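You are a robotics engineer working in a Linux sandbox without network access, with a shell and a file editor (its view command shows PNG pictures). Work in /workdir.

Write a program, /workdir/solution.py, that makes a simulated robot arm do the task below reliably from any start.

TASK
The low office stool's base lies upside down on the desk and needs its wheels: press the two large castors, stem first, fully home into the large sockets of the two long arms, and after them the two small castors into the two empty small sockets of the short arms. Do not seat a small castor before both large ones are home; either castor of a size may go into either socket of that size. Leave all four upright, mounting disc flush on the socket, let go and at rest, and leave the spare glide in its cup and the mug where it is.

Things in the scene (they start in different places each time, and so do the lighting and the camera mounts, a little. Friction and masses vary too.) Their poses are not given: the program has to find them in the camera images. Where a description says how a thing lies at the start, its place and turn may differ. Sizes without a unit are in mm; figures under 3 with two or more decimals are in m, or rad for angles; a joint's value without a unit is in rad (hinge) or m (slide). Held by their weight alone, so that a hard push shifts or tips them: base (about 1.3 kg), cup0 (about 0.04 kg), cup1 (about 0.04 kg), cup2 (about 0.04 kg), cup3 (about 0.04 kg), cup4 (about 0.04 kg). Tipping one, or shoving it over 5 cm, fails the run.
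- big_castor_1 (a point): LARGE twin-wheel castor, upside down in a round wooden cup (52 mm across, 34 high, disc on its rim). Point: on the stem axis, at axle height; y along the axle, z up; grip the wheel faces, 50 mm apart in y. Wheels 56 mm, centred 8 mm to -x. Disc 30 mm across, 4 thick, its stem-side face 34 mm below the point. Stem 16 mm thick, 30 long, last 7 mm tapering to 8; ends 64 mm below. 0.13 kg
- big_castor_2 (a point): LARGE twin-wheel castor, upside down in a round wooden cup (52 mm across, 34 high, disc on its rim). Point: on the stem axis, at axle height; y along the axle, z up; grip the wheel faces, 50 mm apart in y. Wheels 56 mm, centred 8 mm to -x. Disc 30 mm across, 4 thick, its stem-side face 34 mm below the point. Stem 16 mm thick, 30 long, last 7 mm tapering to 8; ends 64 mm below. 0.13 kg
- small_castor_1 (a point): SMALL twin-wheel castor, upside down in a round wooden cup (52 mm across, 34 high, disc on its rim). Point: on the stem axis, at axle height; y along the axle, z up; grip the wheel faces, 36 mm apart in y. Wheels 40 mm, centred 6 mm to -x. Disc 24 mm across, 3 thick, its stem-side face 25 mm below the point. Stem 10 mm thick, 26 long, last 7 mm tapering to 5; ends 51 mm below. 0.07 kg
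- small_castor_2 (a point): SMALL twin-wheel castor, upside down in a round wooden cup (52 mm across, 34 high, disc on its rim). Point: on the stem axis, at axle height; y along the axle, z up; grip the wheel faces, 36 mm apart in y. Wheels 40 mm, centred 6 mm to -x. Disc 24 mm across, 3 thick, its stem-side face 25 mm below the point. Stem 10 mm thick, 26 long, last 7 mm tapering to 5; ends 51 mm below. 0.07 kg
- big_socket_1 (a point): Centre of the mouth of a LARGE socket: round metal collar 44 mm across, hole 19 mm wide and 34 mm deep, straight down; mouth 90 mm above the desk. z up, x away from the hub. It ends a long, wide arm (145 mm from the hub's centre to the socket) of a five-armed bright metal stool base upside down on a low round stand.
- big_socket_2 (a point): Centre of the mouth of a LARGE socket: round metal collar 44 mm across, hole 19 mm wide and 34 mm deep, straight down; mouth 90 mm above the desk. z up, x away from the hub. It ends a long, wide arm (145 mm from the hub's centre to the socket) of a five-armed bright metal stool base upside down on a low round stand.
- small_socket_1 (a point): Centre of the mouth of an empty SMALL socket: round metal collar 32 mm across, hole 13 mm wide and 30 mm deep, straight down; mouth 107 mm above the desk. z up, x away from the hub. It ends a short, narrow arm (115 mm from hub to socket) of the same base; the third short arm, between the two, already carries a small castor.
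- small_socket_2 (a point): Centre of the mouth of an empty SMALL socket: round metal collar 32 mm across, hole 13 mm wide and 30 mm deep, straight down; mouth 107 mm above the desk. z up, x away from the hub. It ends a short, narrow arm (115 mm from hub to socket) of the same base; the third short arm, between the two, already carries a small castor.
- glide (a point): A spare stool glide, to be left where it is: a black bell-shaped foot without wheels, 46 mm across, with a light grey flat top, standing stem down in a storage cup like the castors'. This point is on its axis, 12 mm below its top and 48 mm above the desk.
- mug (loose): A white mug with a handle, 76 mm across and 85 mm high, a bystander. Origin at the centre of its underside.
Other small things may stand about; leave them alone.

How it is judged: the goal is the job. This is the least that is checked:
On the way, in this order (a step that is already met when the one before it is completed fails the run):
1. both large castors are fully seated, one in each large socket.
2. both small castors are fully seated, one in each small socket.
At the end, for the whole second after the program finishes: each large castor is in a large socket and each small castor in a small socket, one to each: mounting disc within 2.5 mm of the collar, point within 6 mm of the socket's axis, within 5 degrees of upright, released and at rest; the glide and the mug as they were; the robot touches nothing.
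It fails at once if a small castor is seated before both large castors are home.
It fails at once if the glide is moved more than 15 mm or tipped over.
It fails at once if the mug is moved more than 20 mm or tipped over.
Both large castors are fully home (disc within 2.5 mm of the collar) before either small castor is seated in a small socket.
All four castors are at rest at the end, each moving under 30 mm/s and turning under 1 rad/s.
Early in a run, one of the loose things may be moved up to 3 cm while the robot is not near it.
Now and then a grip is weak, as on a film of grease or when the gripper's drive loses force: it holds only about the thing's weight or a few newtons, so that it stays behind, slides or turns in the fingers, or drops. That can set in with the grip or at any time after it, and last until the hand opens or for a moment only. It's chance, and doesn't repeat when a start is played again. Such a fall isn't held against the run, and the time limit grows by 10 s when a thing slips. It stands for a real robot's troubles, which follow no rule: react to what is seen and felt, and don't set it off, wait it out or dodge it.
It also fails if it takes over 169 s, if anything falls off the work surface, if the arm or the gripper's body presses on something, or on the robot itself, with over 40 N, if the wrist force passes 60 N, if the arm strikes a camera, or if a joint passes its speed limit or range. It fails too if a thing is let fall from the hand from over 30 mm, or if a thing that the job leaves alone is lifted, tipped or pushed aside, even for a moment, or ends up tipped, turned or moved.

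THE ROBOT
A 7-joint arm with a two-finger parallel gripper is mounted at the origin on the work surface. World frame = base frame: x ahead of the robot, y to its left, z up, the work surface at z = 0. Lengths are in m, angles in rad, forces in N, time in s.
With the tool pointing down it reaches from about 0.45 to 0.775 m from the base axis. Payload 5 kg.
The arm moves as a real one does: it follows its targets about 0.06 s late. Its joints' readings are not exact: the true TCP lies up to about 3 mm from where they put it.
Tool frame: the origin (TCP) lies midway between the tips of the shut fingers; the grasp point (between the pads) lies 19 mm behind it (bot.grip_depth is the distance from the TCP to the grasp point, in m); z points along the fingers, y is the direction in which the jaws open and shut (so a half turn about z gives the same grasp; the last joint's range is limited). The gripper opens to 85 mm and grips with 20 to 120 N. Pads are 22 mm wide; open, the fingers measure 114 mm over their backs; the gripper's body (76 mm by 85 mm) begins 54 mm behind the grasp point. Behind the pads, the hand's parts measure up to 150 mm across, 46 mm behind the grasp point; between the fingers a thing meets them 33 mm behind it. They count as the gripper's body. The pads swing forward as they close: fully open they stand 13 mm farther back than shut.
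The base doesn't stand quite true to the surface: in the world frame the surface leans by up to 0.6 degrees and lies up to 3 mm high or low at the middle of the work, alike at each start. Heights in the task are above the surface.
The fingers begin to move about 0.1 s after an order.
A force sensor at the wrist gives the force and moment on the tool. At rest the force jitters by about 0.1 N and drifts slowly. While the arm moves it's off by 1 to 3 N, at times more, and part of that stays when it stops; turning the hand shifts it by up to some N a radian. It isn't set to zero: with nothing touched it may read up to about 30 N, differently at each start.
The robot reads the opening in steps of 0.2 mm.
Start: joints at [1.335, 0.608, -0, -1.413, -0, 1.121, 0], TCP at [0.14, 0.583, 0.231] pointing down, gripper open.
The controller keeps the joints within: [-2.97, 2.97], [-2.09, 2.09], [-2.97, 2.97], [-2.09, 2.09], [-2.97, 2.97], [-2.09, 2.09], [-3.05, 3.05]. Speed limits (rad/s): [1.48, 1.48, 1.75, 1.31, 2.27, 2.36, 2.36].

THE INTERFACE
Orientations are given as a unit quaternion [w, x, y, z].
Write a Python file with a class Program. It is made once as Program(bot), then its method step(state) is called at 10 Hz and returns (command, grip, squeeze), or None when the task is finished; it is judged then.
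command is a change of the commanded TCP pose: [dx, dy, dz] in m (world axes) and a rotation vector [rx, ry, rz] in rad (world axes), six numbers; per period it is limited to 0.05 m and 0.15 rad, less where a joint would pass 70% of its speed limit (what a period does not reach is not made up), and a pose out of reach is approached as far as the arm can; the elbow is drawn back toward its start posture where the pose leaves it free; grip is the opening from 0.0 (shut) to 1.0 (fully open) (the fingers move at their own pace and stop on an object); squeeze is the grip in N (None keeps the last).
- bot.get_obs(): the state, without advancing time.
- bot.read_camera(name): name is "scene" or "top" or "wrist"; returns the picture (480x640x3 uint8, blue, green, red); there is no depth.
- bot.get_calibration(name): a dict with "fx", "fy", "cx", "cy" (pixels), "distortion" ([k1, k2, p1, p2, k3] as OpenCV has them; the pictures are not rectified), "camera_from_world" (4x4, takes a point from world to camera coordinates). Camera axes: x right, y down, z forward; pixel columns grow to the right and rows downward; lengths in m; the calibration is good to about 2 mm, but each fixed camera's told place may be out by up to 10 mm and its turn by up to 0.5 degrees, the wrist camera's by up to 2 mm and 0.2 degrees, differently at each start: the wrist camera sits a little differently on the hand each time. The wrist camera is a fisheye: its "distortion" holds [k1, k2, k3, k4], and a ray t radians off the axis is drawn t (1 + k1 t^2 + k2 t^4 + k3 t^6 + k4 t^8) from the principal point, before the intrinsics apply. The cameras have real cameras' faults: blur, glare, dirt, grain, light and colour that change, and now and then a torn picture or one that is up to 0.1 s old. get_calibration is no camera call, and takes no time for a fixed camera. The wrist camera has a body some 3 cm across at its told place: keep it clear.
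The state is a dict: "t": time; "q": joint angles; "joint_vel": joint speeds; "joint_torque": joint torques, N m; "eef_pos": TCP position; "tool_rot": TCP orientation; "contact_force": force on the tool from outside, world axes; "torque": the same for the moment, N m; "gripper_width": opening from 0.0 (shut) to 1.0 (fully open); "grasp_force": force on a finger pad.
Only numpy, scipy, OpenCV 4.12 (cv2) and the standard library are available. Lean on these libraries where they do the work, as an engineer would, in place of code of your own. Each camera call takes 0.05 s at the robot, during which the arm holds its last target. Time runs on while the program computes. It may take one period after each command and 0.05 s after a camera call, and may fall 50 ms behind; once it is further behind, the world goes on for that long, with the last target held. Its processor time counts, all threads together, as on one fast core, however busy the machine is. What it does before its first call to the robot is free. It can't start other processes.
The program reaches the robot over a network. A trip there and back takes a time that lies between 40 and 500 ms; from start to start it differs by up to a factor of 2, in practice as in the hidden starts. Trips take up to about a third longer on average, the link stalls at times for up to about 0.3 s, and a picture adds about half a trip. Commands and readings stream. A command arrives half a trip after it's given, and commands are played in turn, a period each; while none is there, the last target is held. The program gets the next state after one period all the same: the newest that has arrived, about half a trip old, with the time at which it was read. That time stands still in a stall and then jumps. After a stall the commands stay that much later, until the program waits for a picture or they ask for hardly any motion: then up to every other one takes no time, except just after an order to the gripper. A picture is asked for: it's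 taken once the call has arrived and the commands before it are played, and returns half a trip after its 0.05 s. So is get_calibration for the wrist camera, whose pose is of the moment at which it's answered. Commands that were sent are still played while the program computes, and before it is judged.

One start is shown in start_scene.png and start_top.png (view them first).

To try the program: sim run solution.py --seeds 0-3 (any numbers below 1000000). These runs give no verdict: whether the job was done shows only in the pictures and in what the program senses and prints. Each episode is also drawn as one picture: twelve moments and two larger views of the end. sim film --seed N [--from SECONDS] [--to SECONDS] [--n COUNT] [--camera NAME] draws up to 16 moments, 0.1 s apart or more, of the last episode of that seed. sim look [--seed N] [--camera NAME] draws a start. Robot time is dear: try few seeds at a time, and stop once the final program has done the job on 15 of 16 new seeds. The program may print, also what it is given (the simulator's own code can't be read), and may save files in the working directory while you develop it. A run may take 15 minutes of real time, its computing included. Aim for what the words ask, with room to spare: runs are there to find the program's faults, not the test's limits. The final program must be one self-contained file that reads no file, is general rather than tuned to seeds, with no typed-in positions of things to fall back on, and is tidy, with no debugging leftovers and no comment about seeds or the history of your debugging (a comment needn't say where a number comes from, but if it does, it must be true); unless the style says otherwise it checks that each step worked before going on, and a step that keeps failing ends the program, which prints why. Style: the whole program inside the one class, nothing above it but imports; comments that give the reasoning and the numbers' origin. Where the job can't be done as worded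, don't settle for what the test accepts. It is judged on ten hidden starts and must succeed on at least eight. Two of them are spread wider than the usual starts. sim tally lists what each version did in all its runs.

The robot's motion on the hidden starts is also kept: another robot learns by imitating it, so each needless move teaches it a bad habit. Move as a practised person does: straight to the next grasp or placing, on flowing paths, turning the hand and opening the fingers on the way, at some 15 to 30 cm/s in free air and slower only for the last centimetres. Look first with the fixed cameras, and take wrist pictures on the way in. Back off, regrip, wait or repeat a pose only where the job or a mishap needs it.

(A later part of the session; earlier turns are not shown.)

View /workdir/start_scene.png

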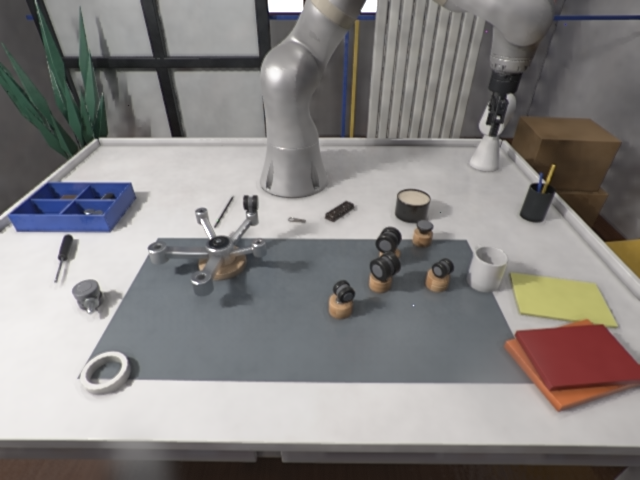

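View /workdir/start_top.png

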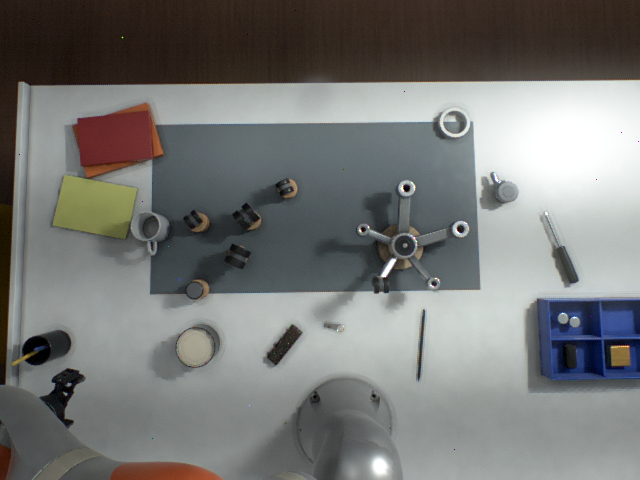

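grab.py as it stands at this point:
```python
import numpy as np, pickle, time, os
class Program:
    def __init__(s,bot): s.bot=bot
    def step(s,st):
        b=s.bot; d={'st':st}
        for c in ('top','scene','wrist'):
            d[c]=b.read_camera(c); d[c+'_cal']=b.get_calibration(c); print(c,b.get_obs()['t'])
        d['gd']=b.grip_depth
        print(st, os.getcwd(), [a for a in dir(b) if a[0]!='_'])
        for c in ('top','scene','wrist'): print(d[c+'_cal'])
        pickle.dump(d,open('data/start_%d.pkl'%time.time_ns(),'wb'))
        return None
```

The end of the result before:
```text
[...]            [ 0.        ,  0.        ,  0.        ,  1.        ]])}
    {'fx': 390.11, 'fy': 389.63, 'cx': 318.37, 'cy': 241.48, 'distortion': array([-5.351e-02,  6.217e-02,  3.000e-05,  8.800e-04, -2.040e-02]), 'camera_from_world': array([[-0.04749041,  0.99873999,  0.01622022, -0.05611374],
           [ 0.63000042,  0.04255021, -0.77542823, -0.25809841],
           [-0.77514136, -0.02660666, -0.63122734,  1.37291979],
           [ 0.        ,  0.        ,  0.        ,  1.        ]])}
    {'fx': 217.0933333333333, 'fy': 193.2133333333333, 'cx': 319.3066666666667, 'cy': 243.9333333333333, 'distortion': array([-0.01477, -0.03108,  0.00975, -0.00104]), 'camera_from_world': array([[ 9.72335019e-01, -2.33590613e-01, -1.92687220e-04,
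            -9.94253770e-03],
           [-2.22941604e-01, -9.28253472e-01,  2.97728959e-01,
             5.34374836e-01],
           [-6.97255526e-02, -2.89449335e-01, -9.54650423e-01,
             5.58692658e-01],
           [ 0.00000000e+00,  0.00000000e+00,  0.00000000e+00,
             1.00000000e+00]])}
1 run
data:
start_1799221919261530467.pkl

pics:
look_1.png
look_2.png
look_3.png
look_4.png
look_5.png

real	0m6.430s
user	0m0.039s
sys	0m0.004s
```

```bash
cd /workdir; mv data/start_*.pkl data/s0.pkl; for s in $(seq 1 15); do sim run grab.py --seeds $s-$s | grep -A4 -E "^seed" | grep -E "seed|top|scene" | tr '\n' ' '; echo; mv data/start_*.pkl data/s$s.pkl; done
python3 -c "
import pickle,numpy as np,cv2
from scipy.spatial.transform import Rotation as R
np.set_printoptions(precision=4,suppress=True)
ims=[]
for s in range(16):
    d=pickle.load(open(f'data/s{s}.pkl','rb'))
    st=d['st'];T=np.eye(4);T[:3,:3]=R.from_quat(st['tool_rot'],scalar_first=True).as_matrix();T[:3,3]=st['eef_pos']
    X=np.linalg.inv(T)@np.linalg.inv(d['wrist_cal']['camera_from_world'])
    if s<3: print(X)
    print(s,X[:3,3],[np.linalg.inv(d[c+'_cal']['camera_from_world'])[:3,3] for c in ('top','scene')],d['gd'])
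    ims.append(cv2.resize(d['top'][80:360,100:560],None,fx=1,fy=1))
cv2.imwrite('m.png',np.vstack([np.hstack(ims[i*4:i*4+4]) for i in range(4)]))
"
```

View /workdir/m.png

```text
seed 1: ran (1.82 s)     top 0.1167     scene 0.2667 
seed 2: ran (1.78 s)     top 0.1083     scene 0.2583 
seed 3: ran (1.72 s)     top 0.1     scene 0.225 
seed 4: ran (1.77 s)     top 0.1167     scene 0.25 
seed 5: ran (1.76 s)     top 0.1083     scene 0.2417 
seed 6: ran (1.83 s)     top 0.1167     scene 0.275 
seed 7: ran (1.92 s)     top 0.1333     scene 0.3167 
seed 8: ran (1.82 s)     top 0.125     scene 0.275 
seed 9: ran (1.73 s)     top 0.1     scene 0.225 
seed 10: ran (1.9 s)     top 0.1333     scene 0.3083 
seed 11: ran (1.85 s)     top 0.125     scene 0.2833 
seed 12: ran (1.73 s)     top 0.1     scene 0.2333 
seed 13: ran (1.84 s)     top 0.1167     scene 0.275 
seed 14: ran (1.77 s)     top 0.1083     scene 0.25 
seed 15: ran (1.92 s)     top 0.1417     scene 0.3167 
[[ 0.     -0.9546 -0.2978  0.0765]
 [ 1.      0.0001 -0.0002  0.01  ]
 [ 0.0002 -0.2978  0.9546 -0.1429]
 [ 0.      0.      0.      1.    ]]
0 [ 0.0765  0.01   -0.1429] [array([0.4065, 0.0586, 1.3026]), array([1.2241, 0.1036, 0.6674])] 0.0187
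[[ 0.     -0.9547 -0.2977  0.0765]
 [ 1.      0.0001 -0.0002  0.01  ]
 [ 0.0002 -0.2977  0.9547 -0.1429]
 [ 0.      0.      0.      1.    ]]
1 [ 0.0765  0.01   -0.1429] [array([0.3841, 0.0705, 1.3206]), array([1.2287, 0.0836, 0.625 ])] 0.0187
[[ 0.     -0.9547 -0.2977  0.0765]
 [ 1.      0.0001 -0.0002  0.01  ]
 [ 0.0002 -0.2977  0.9547 -0.1429]
 [ 0.      0.      0.      1.    ]]
2 [ 0.0765  0.01   -0.1429] [array([0.399 , 0.0855, 1.3305]), array([1.2422, 0.1131, 0.6493])] 0.0187
3 [ 0.0765  0.01   -0.1429] [array([0.4116, 0.0689, 1.3304]), array([1.2427, 0.0985, 0.6507])] 0.0187
4 [ 0.0765  0.01   -0.1429] [array([0.3859, 0.0568, 1.3222]), array([1.2398, 0.1224, 0.654 ])] 0.0187
5 [ 0.0765  0.01   -0.1429] [array([0.3961, 0.0811, 1.3112]), array([1.2324, 0.094 , 0.6515])] 0.0187
6 [ 0.0765  0.01   -0.1429] [array([0.4215, 0.0561, 1.3163]), array([1.2267, 0.1012, 0.6594])] 0.0187
7 [ 0.0765  0.01   -0.1429] [array([0.3798, 0.0591, 1.3056]), array([1.2173, 0.09  , 0.6257])] 0.0187
8 [ 0.0765  0.01   -0.1429] [array([0.418 , 0.0758, 1.3199]), array([1.2597, 0.1055, 0.6254])] 0.0187
9 [ 0.0765  0.01   -0.1429] [array([0.399 , 0.0707, 1.3273]), array([1.2292, 0.113 , 0.6383])] 0.0187
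10 [ 0.0765  0.01   -0.1429] [array([0.4232, 0.057 , 1.3316]), array([1.2272, 0.1122, 0.6505])] 0.0187
11 [ 0.0765  0.01   -0.1429] [array([0.3909, 0.0609, 1.3327]), array([1.2181, 0.1212, 0.6495])] 0.0187
12 [ 0.0765  0.01   -0.1429] [array([0.4036, 0.0764, 1.3142]), array([1.2299, 0.1127, 0.6593])] 0.0187
13 [ 0.0765  0.01   -0.1429] [array([0.4204, 0.0677, 1.3305]), array([1.2464, 0.1078, 0.6546])] 0.0187
14 [ 0.0765  0.01   -0.1429] [array([0.4167, 0.0723, 1.3202]), array([1.2418, 0.0967, 0.6442])] 0.0187
15 [ 0.0765  0.01   -0.1429] [array([0.3957, 0.0726, 1.3289]), array([1.2248, 0.0798, 0.6344])] 0.0187
```

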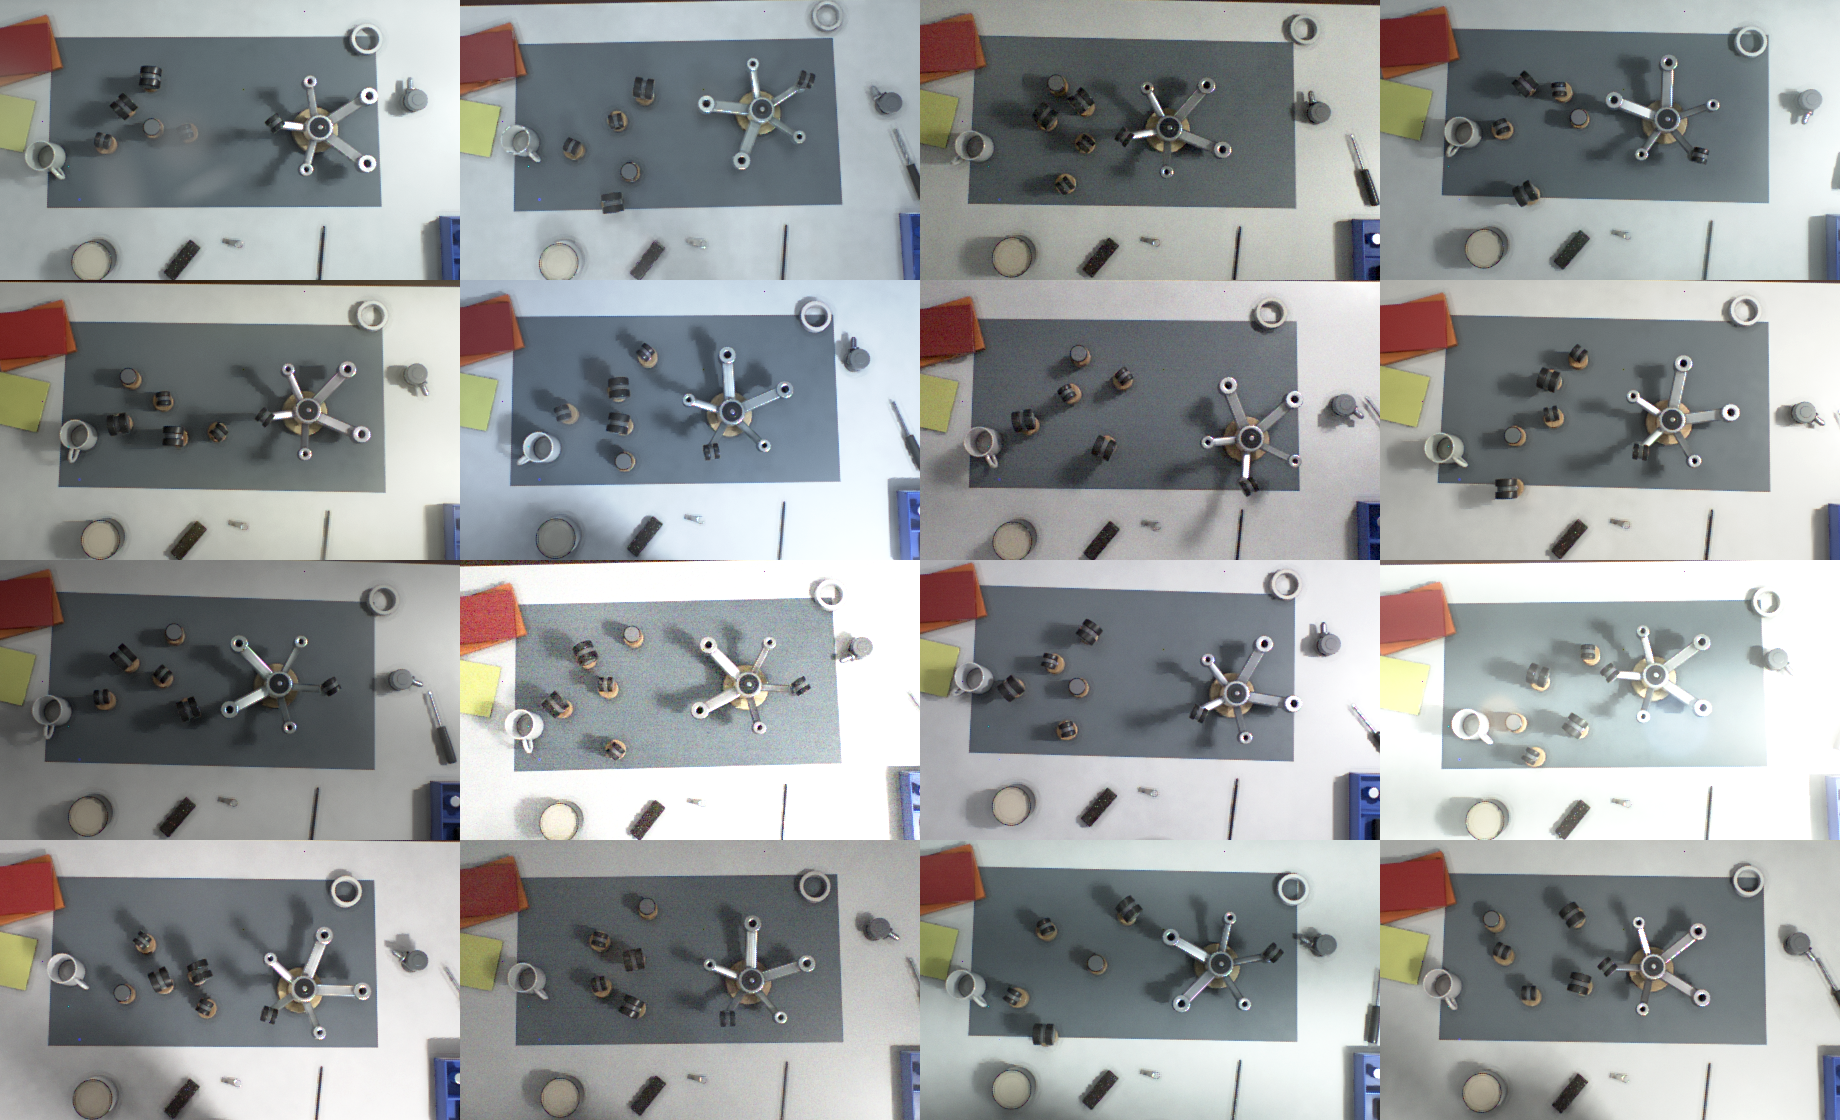

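```bash
cd /workdir; python3 -c "
import pickle,numpy as np,cv2
ims=[]
for s in range(16):
    d=pickle.load(open(f'data/s{s}.pkl','rb'))
    ims.append(cv2.resize(d['scene'][170:360,90:530],None,fx=1.1,fy=1.1,interpolation=cv2.INTER_CUBIC))
cv2.imwrite('m.png',np.vstack([np.hstack(ims[i*4:i*4+4]) for i in range(4)]))
d=pickle.load(open(f'data/s3.pkl','rb'))
cv2.imwrite('m2.png',np.vstack([cv2.resize(d['scene'][170:340,130:510],None,fx=4,fy=4,interpolation=cv2.INTER_CUBIC),cv2.resize(d['top'][120:300,130:510],None,fx=4,fy=4,interpolation=cv2.INTER_CUBIC)]))
"
```

View /workdir/m.png

View /workdir/m2.png

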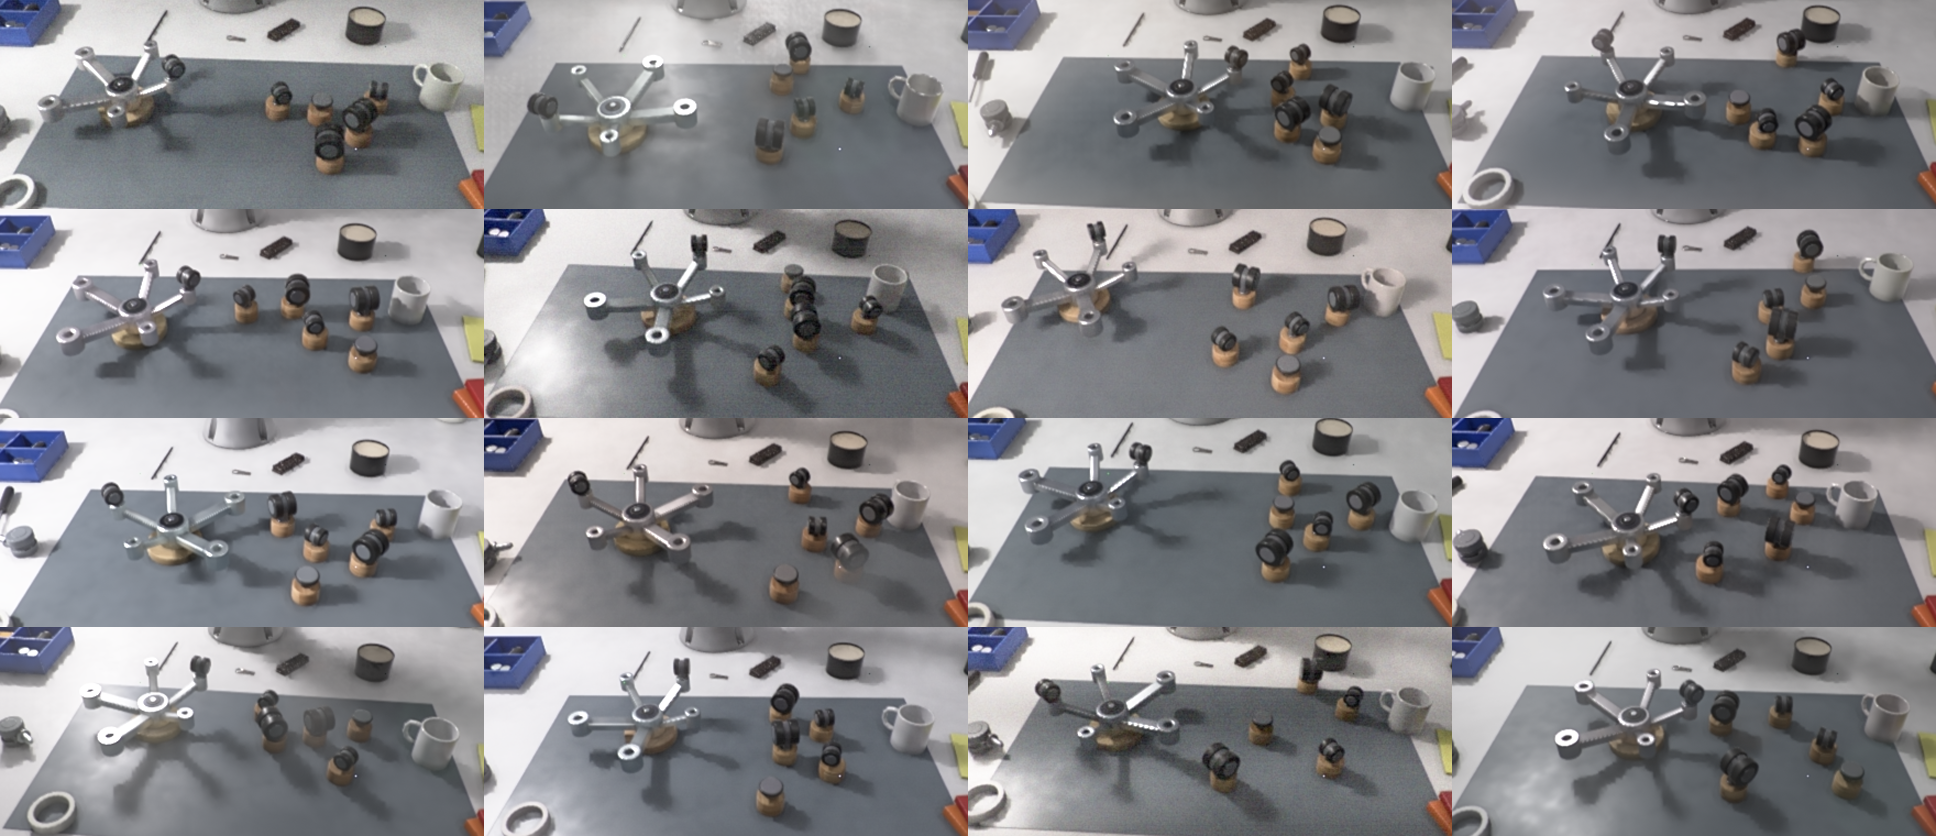

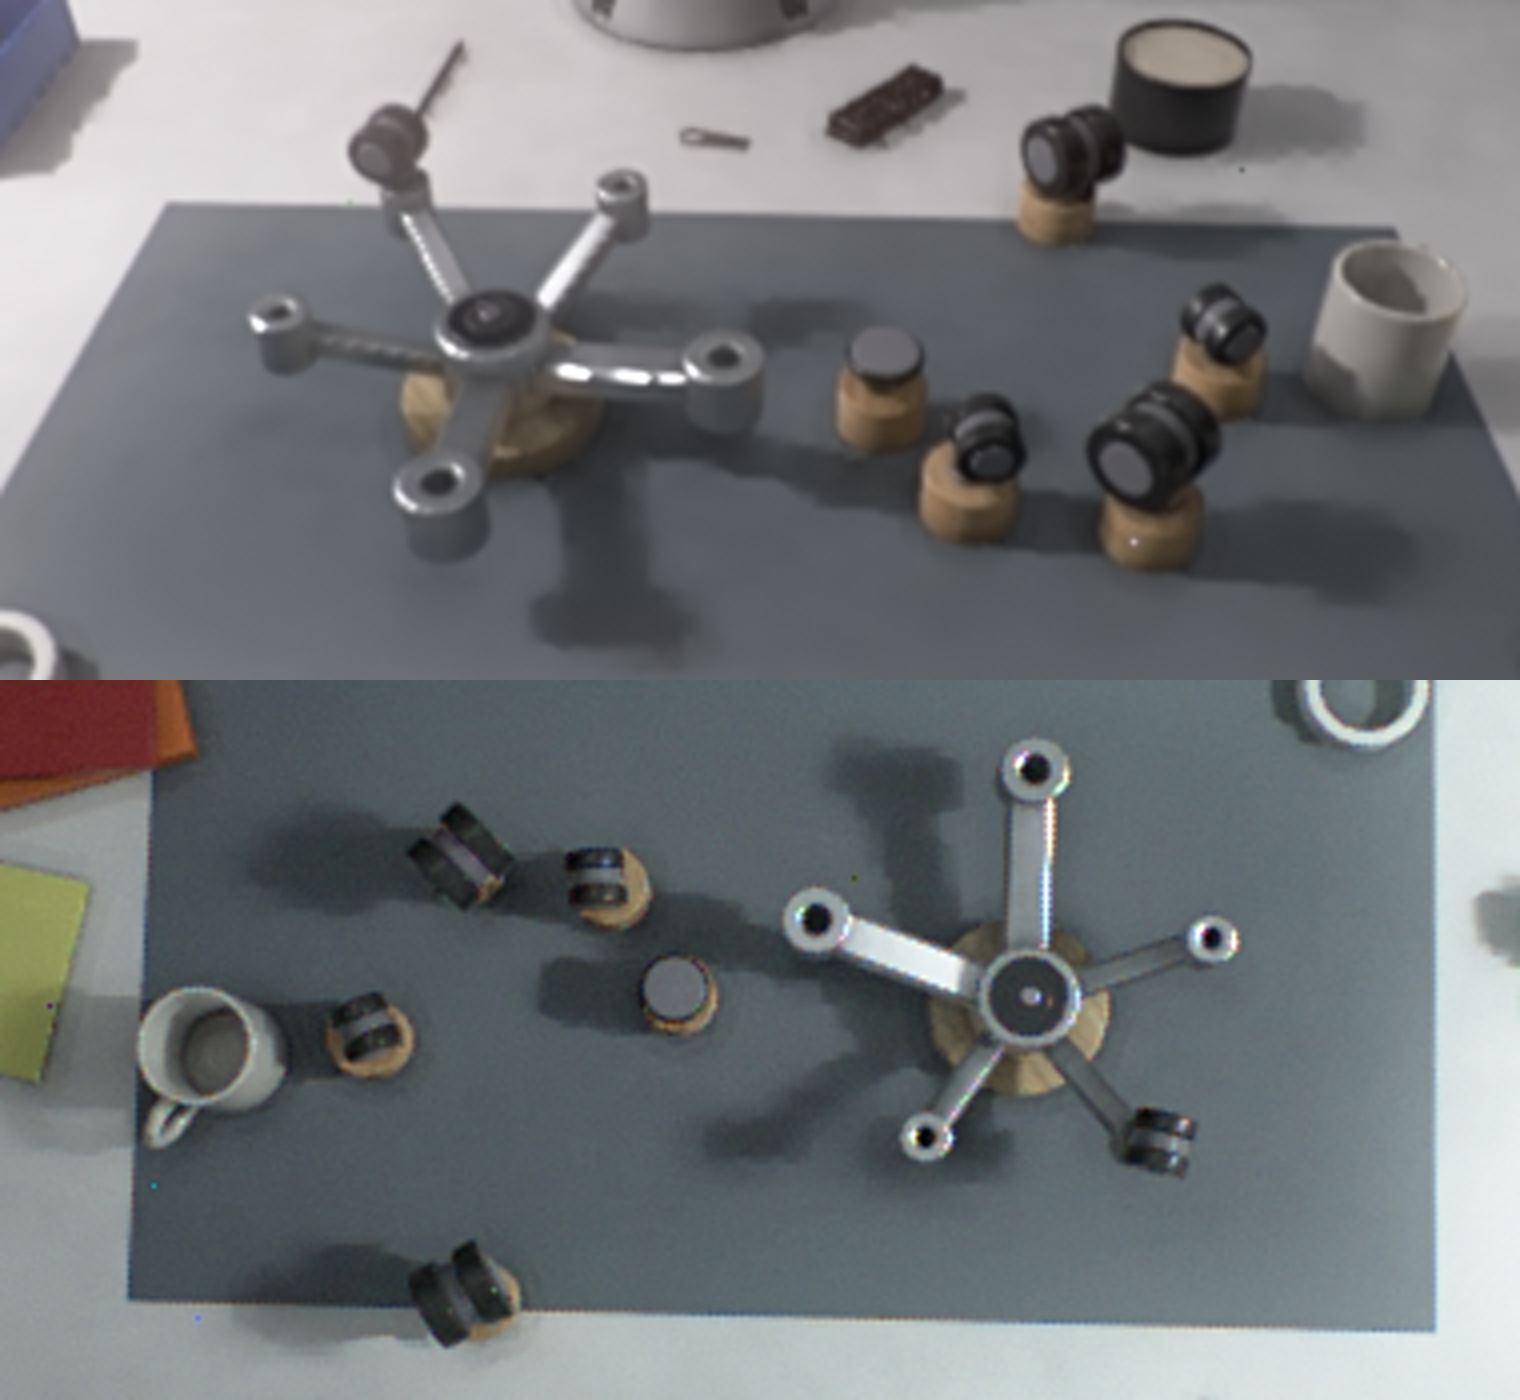

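```bash
cd /workdir; cat > util.py <<'E'
import pickle,numpy as np,cv2
from scipy.spatial.transform import Rotation as R
np.set_printoptions(precision=4,suppress=True,linewidth=160)
def back(cal,uv,z,fish=False):
    K=np.array([[cal['fx'],0,cal['cx']],[0,cal['fy'],cal['cy']],[0,0,1]])
    f=cv2.fisheye.undistortPoints if fish else cv2.undistortPoints
    n=f(np.array(uv,float).reshape(-1,1,2),K,np.array(cal['distortion'])).reshape(-1,2)
    T=np.linalg.inv(cal['camera_from_world']); d=np.c_[n,np.ones(len(n))]@T[:3,:3].T
    return T[:3,3]+d*((z-T[2,3])/d[:,2])[:,None]
E
python3 -c "
from util import *
d=pickle.load(open('data/s3.pkl','rb'))
for n,u,v,z in [('big',460,857,.08),('big',462,1293,.08),('sm',597,877,.07),('sm',365,1027,.07),('gl',673,988,.06),('B',1035,768,.09),('B',815,918,.09),('S',1212,937,.107),('S',927,1138,.107),('hub',1030,998,.09)]:
    print(n,back(d['top_cal'],[[(u-1.5)/4+130,(v-680-1.5)/4+120]],z))
"
```

```text
big [[0.6401 0.2757 0.08  ]]
big [[0.3598 0.2647 0.08  ]]
sm [[0.6306 0.1876 0.07  ]]
sm [[0.5292 0.3352 0.07  ]]
gl [[0.5602 0.1367 0.06  ]]
B [[ 0.7038 -0.0935  0.09  ]]
B [[0.6037 0.0456 0.09  ]]
S [[ 0.5944 -0.2035  0.107 ]]
S [[ 0.464  -0.0269  0.107 ]]
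hub [[ 0.5553 -0.0922  0.09  ]]
```

```bash
cd /workdir; cat > exp.py <<'E'
import numpy as np, pickle, time
from scipy.spatial.transform import Rotation as R
class Base:
    def __init__(s,bot): s.bot=bot; s.g=None; s.grip=1.0; s.sq=40; s.log=[]; s.pics=[]
    def step(s,st):
        s.st=st
        if s.g is None:
            s.p=st['eef_pos'].copy(); m=R.from_quat(st['tool_rot'],scalar_first=True).as_matrix(); s.yaw=np.arctan2(m[1,0],m[0,0]); s.g=s.run()
        s.log.append((dict(st),s.p.copy(),s.yaw))
        c=next(s.g,None)
        if c is None: pickle.dump((s.log,s.pics),open('data/%s.pkl'%s.name,'wb')); return None
        return c,s.grip,s.sq
    def go(s,p,yaw=None,v=0.25):
        p=np.array(p,float); yaw=s.yaw if yaw is None else yaw
        p0,y0=s.p.copy(),s.yaw
        n=int(np.ceil(10*max(1.5*np.linalg.norm(p-p0)/v,1.5*abs(yaw-y0)/1.0,.3)))
        for i in range(1,n+1):
            u=i/n;u=u*u*(3-2*u); q=p0+u*(p-p0); y=y0+u*(yaw-y0)
            c=np.r_[q-s.p,0,0,y-s.yaw]; s.p,s.yaw=q,y; yield c
    def wait(s,n):
        for i in range(n): yield np.zeros(6)
    def pic(s,tag):
        im=s.bot.read_camera('wrist'); st=s.bot.get_obs(); cal=s.bot.get_calibration('wrist')
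        s.pics.append((tag,im,cal,st)); print(tag,st['t'],st['eef_pos']-s.p,st['q'].round(2))
E
cat exp.py > e1.py; cat >> e1.py <<'E'
class Program(Base):
    name='e1'
    def run(s):
        for tag,x,y,z,yaw in [('b2',.36,.265,.16,.6),('s2',.529,.335,.15,.6),('b1',.64,.276,.22,.6),('b1',.64,.276,.15,.6),('b1',.64,.276,.13,-.6),('s1',.63,.188,.12,0),('B2',.604,.046,.2,0),('B2',.604,.046,.16,0),('S2',.464,-.027,.2,0),('S1',.594,-.204,.19,0)]:
            yield from s.go([x,y,z],yaw); yield from s.wait(2); s.pic(tag)
E
sim run e1.py --seeds 3-3; python3 -c "
from util import *
log,pics=pickle.load(open('data/e1.pkl','rb'))
ims=[cv2.resize(p[1][100:380,170:470],None,fx=2,fy=2,interpolation=cv2.INTER_CUBIC) for p in pics]
cv2.imwrite('m.png',np.vstack([np.hstack(ims[i*3:i*3+3]) for i in range(2)]))
cv2.imwrite('m2.png',np.vstack([np.hstack(ims[6+i*2:8+i*2]) for i in range(2)]))
for st,p,y in log[:45]: print(round(st['t'],3),p,st['eef_pos']-p,st['contact_force'])
"
```

View /workdir/m.png

View /workdir/m2.png

```text
seed 3: ran (16.38 s)
  peaks (forces smoothed over 0.04 s; joint_speed as a share of its limit): {'wrist_N': 2.86, 'joint_speed': 0.6}
  printed:
    b2 2.7 [ 3.01100100e-05 -3.28945106e-05  1.99149023e-06] [ 0.8   0.42 -0.2  -1.96  0.11  0.78 -0.07]
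    s2 4.175 [ 6.81125685e-06 -1.84678503e-05 -1.67089579e-05] [ 0.64  0.76 -0.12 -1.38  0.1   1.01 -0.1 ]
    b1 5.45 [ 1.73952693e-05 -7.10955851e-06 -6.04172167e-07] [ 0.45  0.85 -0.09 -1.02  0.07  1.27 -0.23]
    b1 6.325 [ 6.64210773e-06 -1.78357752e-05 -1.53988229e-05] [ 0.44  0.92 -0.06 -1.08  0.05  1.14 -0.22]
    b1 8.5167 [ 1.72373169e-05 -2.45168741e-05  5.58309250e-06] [ 0.5   0.95 -0.19 -1.09  0.17  1.12  0.92]
    s1 9.7917 [ 6.43370175e-06 -2.80867545e-05 -7.24558120e-06] [ 0.3   0.86 -0.02 -1.27  0.02  1.01  0.28]
    B2 11.175 [ 9.20762855e-06 -1.14932390e-05  4.56249280e-06] [ 0.09  0.65 -0.02 -1.42  0.02  1.07  0.07]
    B2 11.85 [ 9.84828135e-06 -3.35528836e-05 -8.01307035e-06] [ 0.09  0.7  -0.02 -1.45  0.01  0.99  0.07]
    S2 13.2333 [ 1.83481176e-06 -4.70120693e-06  7.50278379e-06] [-0.04  0.37 -0.03 -1.88  0.01  0.89 -0.07]
    S1 15.0083 [ 4.51657438e-06 -1.47870430e-05 -8.58479708e-06] [-0.31  0.71 -0.04 -1.35  0.03  1.08 -0.35]
seed 3 drawn, picture: /workdir/pics/film_17_3.png
1 run
0.0 [0.1402 0.5834 0.2313] [0. 0. 0.] [4.2259 0.0905 0.6045]
0.075 [0.1413 0.5818 0.231 ] [-0.001   0.0015  0.0003] [3.7659 0.4919 0.6952]
0.175 [0.1445 0.5771 0.2299] [-0.003   0.0042  0.0009] [3.122  1.2052 0.4134]
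0.275 [0.1496 0.5697 0.2283] [-0.0049  0.007   0.0015] [3.0387 1.6471 0.0739]
0.375 [0.1564 0.5598 0.226 ] [-0.0065  0.0094  0.0021] [ 3.217   0.8708 -0.5285]
0.475 [0.1648 0.5477 0.2233] [-0.0079  0.0115  0.0026] [ 3.4043 -0.6099  0.5785]
0.575 [0.1745 0.5336 0.2202] [-0.0092  0.0134  0.003 ] [2.713  0.9446 1.4759]
0.675 [0.1854 0.5179 0.2167] [-0.0103  0.015   0.0033] [3.5817 1.2339 0.3093]
0.775 [0.1972 0.5008 0.2128] [-0.0112  0.0164  0.0037] [ 3.2914  0.0835 -0.7001]
0.875 [0.2097 0.4826 0.2088] [-0.0119  0.0174  0.0039] [4.787  1.058  0.0646]
0.975 [0.2229 0.4636 0.2045] [-0.0125  0.0182  0.0041] [ 4.0879  0.7874 -0.4312]
1.075 [0.2364 0.444  0.2001] [-0.0128  0.0188  0.0042] [ 3.6916  0.4096 -0.7953]
1.175 [0.2501 0.4242 0.1957] [-0.013   0.0191  0.0043] [ 4.1302 -0.0303  0.2472]
1.275 [0.2638 0.4043 0.1912] [-0.013   0.0191  0.0043] [ 3.5796  0.1967 -0.0957]
1.375 [0.2773 0.3848 0.1868] [-0.0128  0.0188  0.0042] [ 3.7951 -0.4295  1.2852]
1.475 [0.2904 0.3657 0.1826] [-0.0125  0.0183  0.0041] [ 5.0074 -0.4046 -0.0304]
1.575 [0.303  0.3475 0.1785] [-0.012   0.0175  0.0039] [ 3.5095 -0.9492  0.5627]
1.675 [0.3148 0.3305 0.1747] [-0.0113  0.0165  0.0037] [ 4.8225 -0.8275  0.6307]
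1.775 [0.3257 0.3147 0.1711] [-0.0104  0.0151  0.0034] [ 4.6957 -0.9357  0.4218]
1.875 [0.3354 0.3007 0.168 ] [-0.0093  0.0136  0.003 ] [ 4.9967 -1.181  -1.0283]
1.975 [0.3437 0.2886 0.1653] [-0.008   0.0117  0.0026] [ 4.8607 -1.5012  0.3973]
2.075 [0.3506 0.2787 0.1631] [-0.0066  0.0096  0.0022] [ 3.8555 -0.2411  0.1965]
2.175 [0.3557 0.2713 0.1614] [-0.005   0.0072  0.0016] [ 4.1414 -0.5801 -0.6065]
2.275 [0.3589 0.2666 0.1604] [-0.0032  0.0046  0.001 ] [ 5.3657 -0.7615 -0.1495]
2.375 [0.36  0.265 0.16 ] [-0.0012  0.0017  0.0004] [ 4.7747 -1.0987  0.0646]
2.475 [0.36  0.265 0.16 ] [-0.      0.0001  0.    ] [ 4.7377 -0.8438 -0.2791]
2.575 [0.36  0.265 0.16 ] [ 0. -0. -0.] [ 4.1502 -0.2719 -0.0822]
2.85 [0.3639 0.2666 0.1598] [-0.0036 -0.0015  0.0002] [ 3.2053 -0.8331  0.0515]
2.95 [0.3747 0.2711 0.1591] [-0.01   -0.0041  0.0005] [ 1.4366 -1.4504 -0.615 ]
3.05 [0.3909 0.2778 0.1582] [-0.0152 -0.0062  0.001 ] [ 1.8312 -1.6497  0.294 ]
3.15 [0.4108 0.286  0.157 ] [-0.0189 -0.0078  0.0012] [ 2.0252 -0.412   0.0764]
3.25 [0.433  0.2952 0.1557] [-0.0212 -0.0087  0.0013] [ 3.6012 -1.5222 -0.6092]
3.35 [0.456  0.3048 0.1543] [-0.0219 -0.009   0.0014] [ 3.5621 -1.0625 -0.6605]
3.45 [0.4782 0.314  0.153 ] [-0.0213 -0.0088  0.0013] [ 3.3373  0.0309 -0.09  ]
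3.55 [0.4981 0.3222 0.1518] [-0.0192 -0.0079  0.0012] [3.773  1.4177 0.408 ]
3.65 [0.5143 0.3289 0.1509] [-0.0156 -0.0064  0.0009] [ 5.6433 -0.4717  0.6667]
3.75 [0.5251 0.3334 0.1502] [-0.0106 -0.0044  0.0006] [5.5726 0.8069 0.3548]
3.85 [0.529 0.335 0.15 ] [-0.0041 -0.0017  0.0003] [5.7963 0.4295 0.1322]
3.95 [0.529 0.335 0.15 ] [-0.0002 -0.0001 -0.0001] [5.6481 0.4337 0.1021]
4.05 [0.529 0.335 0.15 ] [ 0.      0.     -0.0001] [4.0199 0.0264 0.2277]
4.325 [0.5328 0.333  0.1524] [-0.0035  0.0019 -0.0022] [ 2.6629  0.6106 -1.0437]
4.425 [0.543  0.3276 0.1588] [-0.0096  0.0051 -0.006 ] [ 1.7862  1.2908 -1.1274]
4.525 [0.5578 0.3197 0.1681] [-0.0141  0.0076 -0.0088] [ 2.4359  1.0477 -0.6948]
4.625 [0.5753 0.3104 0.1792] [-0.0167  0.009  -0.0105] [ 2.2118  0.9401 -0.1571]
4.725 [0.5937 0.3006 0.1908] [-0.0176  0.0095 -0.0111] [ 3.9338  0.4884 -0.4404]
```

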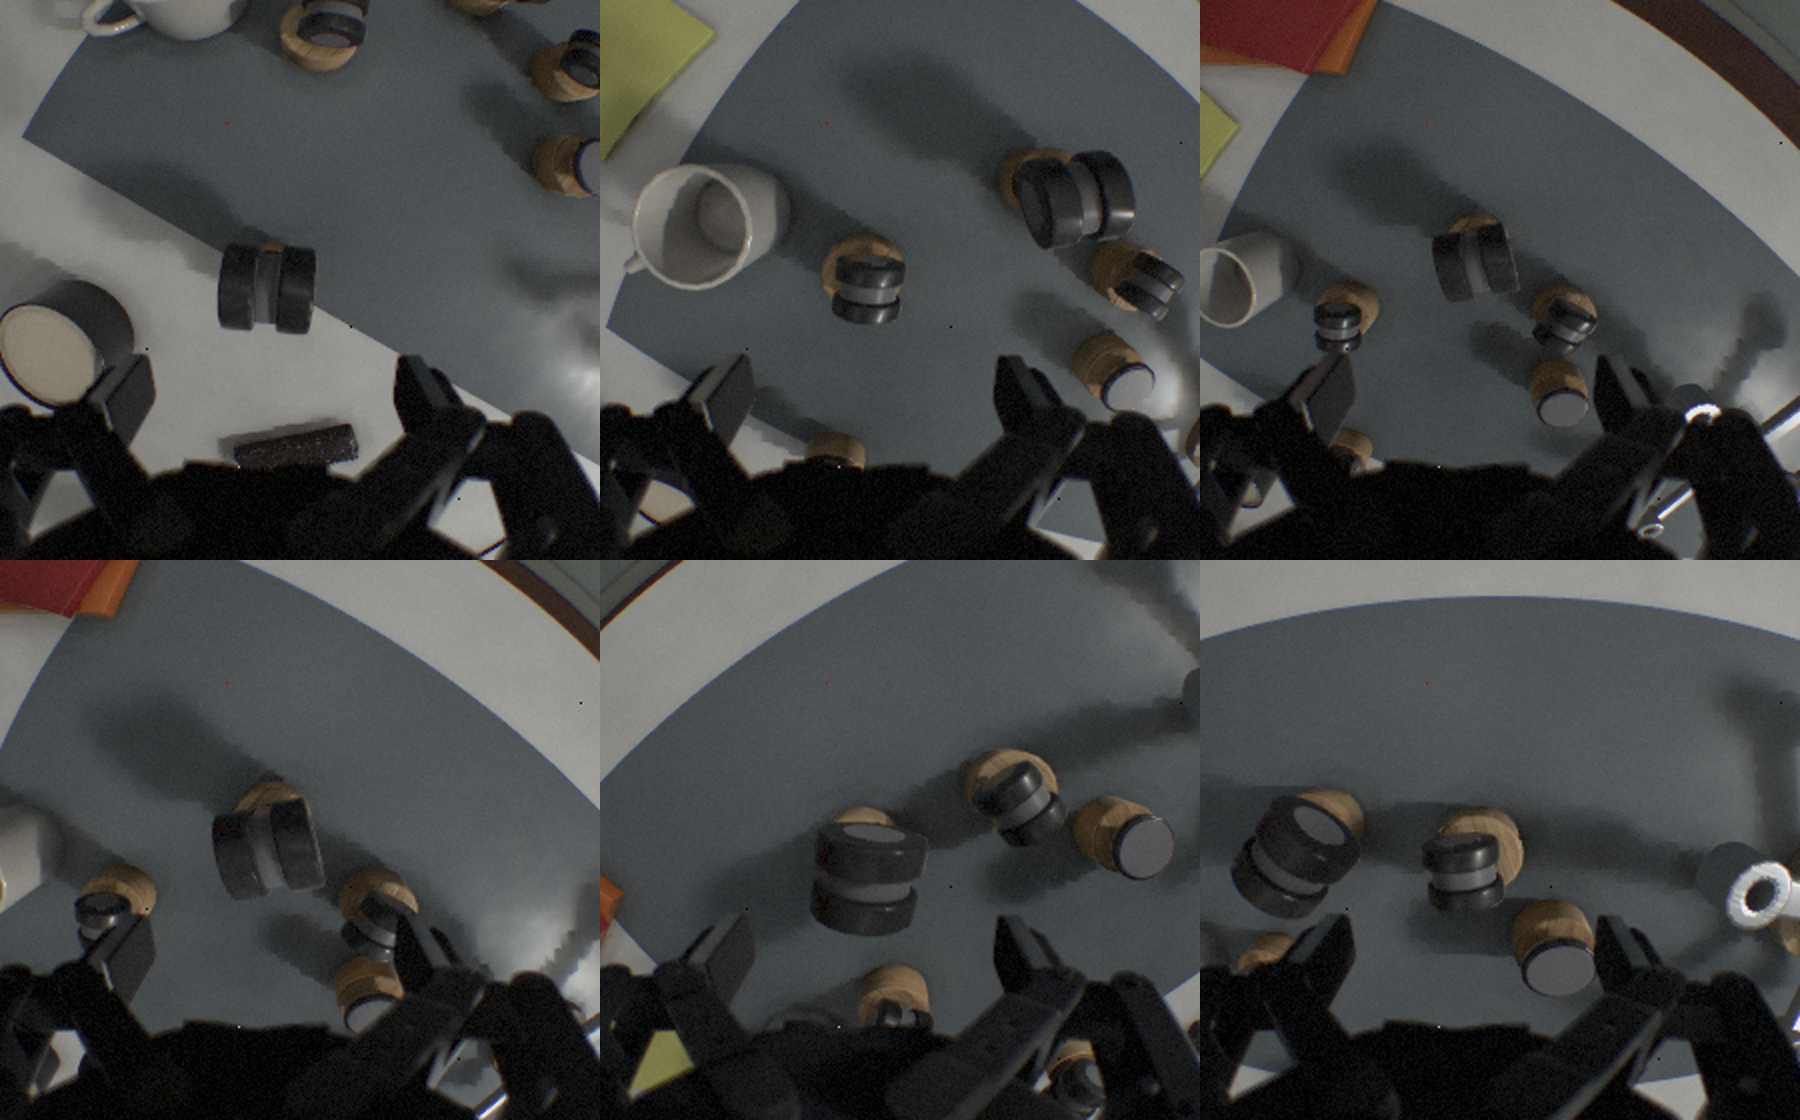

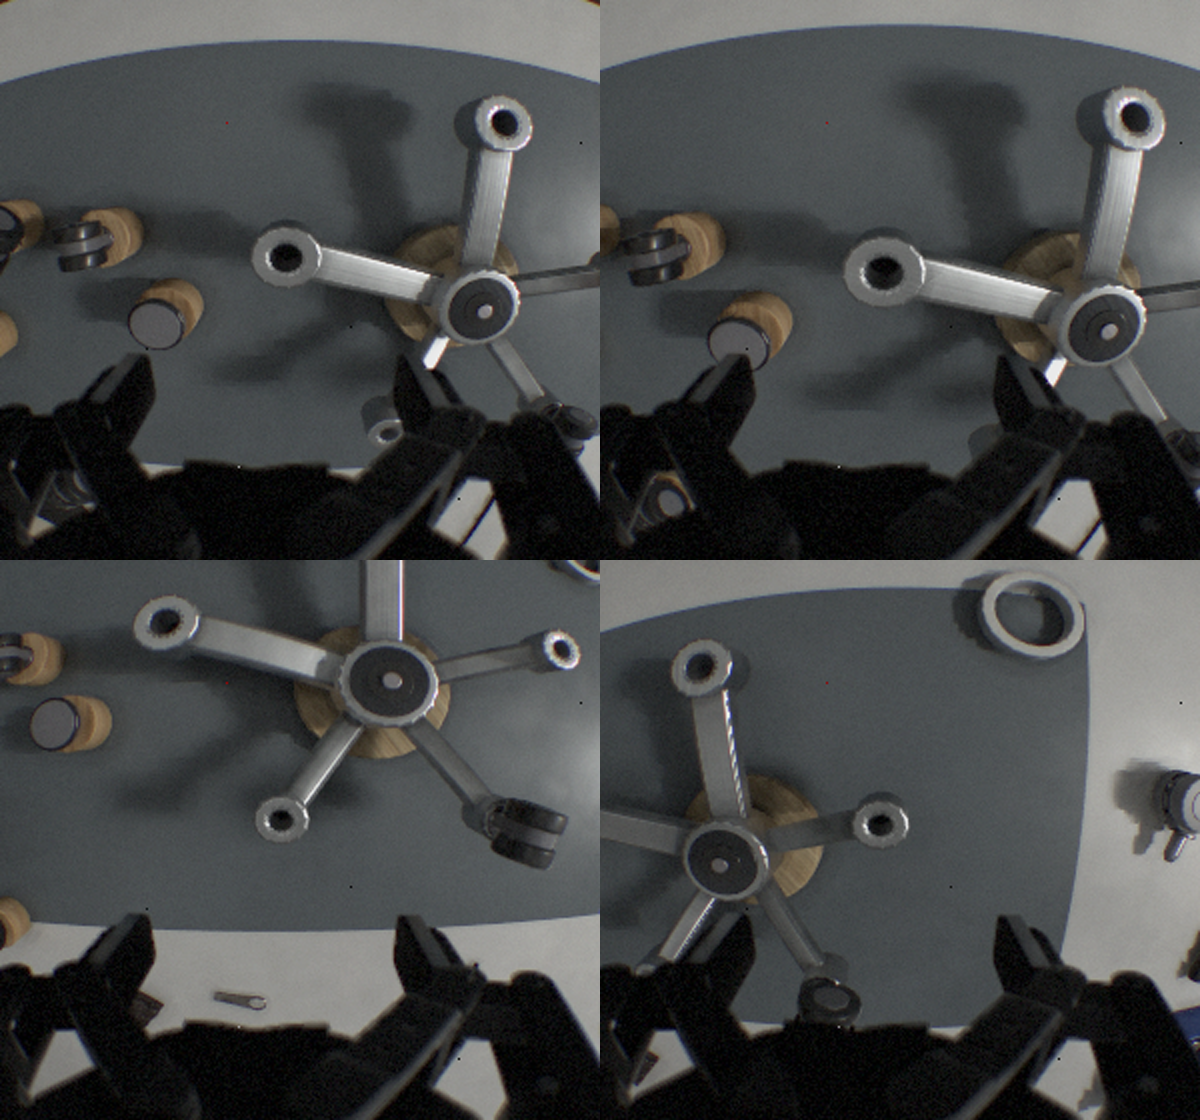

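```bash
cd /workdir; cat >> util.py <<'E'
def rect(im,cal,c,z,half,s,fish=True):
    K=np.array([[cal['fx'],0,cal['cx']],[0,cal['fy'],cal['cy']],[0,0,1]])
    T=np.linalg.inv(cal['camera_from_world']); C=T[:3,3]; n=int(2*half/s)+1
    f=(C[2]-z)/s
    # virtual cam: u=-y, v=-x
    Rv=np.array([[0,-1,0],[-1,0,0],[0,0,-1.]])
    P=np.array([[f,0,(n-1)/2+(c[1]-C[1])/s],[0,f,(n-1)/2+(c[0]-C[0])/s],[0,0,1]])
    fn=cv2.fisheye.initUndistortRectifyMap if fish else cv2.initUndistortRectifyMap
    m=fn(K,np.array(cal['distortion']),Rv@T[:3,:3],P,(n,n),cv2.CV_32FC1)
    return cv2.remap(im,*m,cv2.INTER_CUBIC)
def gam(im,g=.6): return (255*(im/255.)**g).astype(np.uint8)
E
python3 -c "
from util import *
log,pics=pickle.load(open('data/e1.pkl','rb'))
L=[(0,.36,.265,.068),(3,.64,.276,.068),(4,.64,.276,.068),(1,.64,.276,.068),(1,.529,.335,.059),(5,.63,.188,.059),(5,.64,.276,.068),(5,.56,.137,.06),(7,.604,.046,.09),(7,.704,-.093,.09),(8,.464,-.027,.107),(9,.594,-.204,.107),(8,.555,-.092,.09),(7,.555,-.092,.09),(9,.555,-.092,.09),(8,.46,-.16,.132)]
ims=[]
for i,x,y,z in L:
    a=gam(rect(pics[i][1],pics[i][2],(x,y),z,.05,.00025))
    for k in range(0,401,40): a[k,:6]=(0,0,255); a[:6,k]=(0,0,255)
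    ims.append(a)
cv2.imwrite('m.png',np.vstack([np.hstack(ims[i*4:i*4+4]) for i in range(4)]))
"
```

View /workdir/m.png

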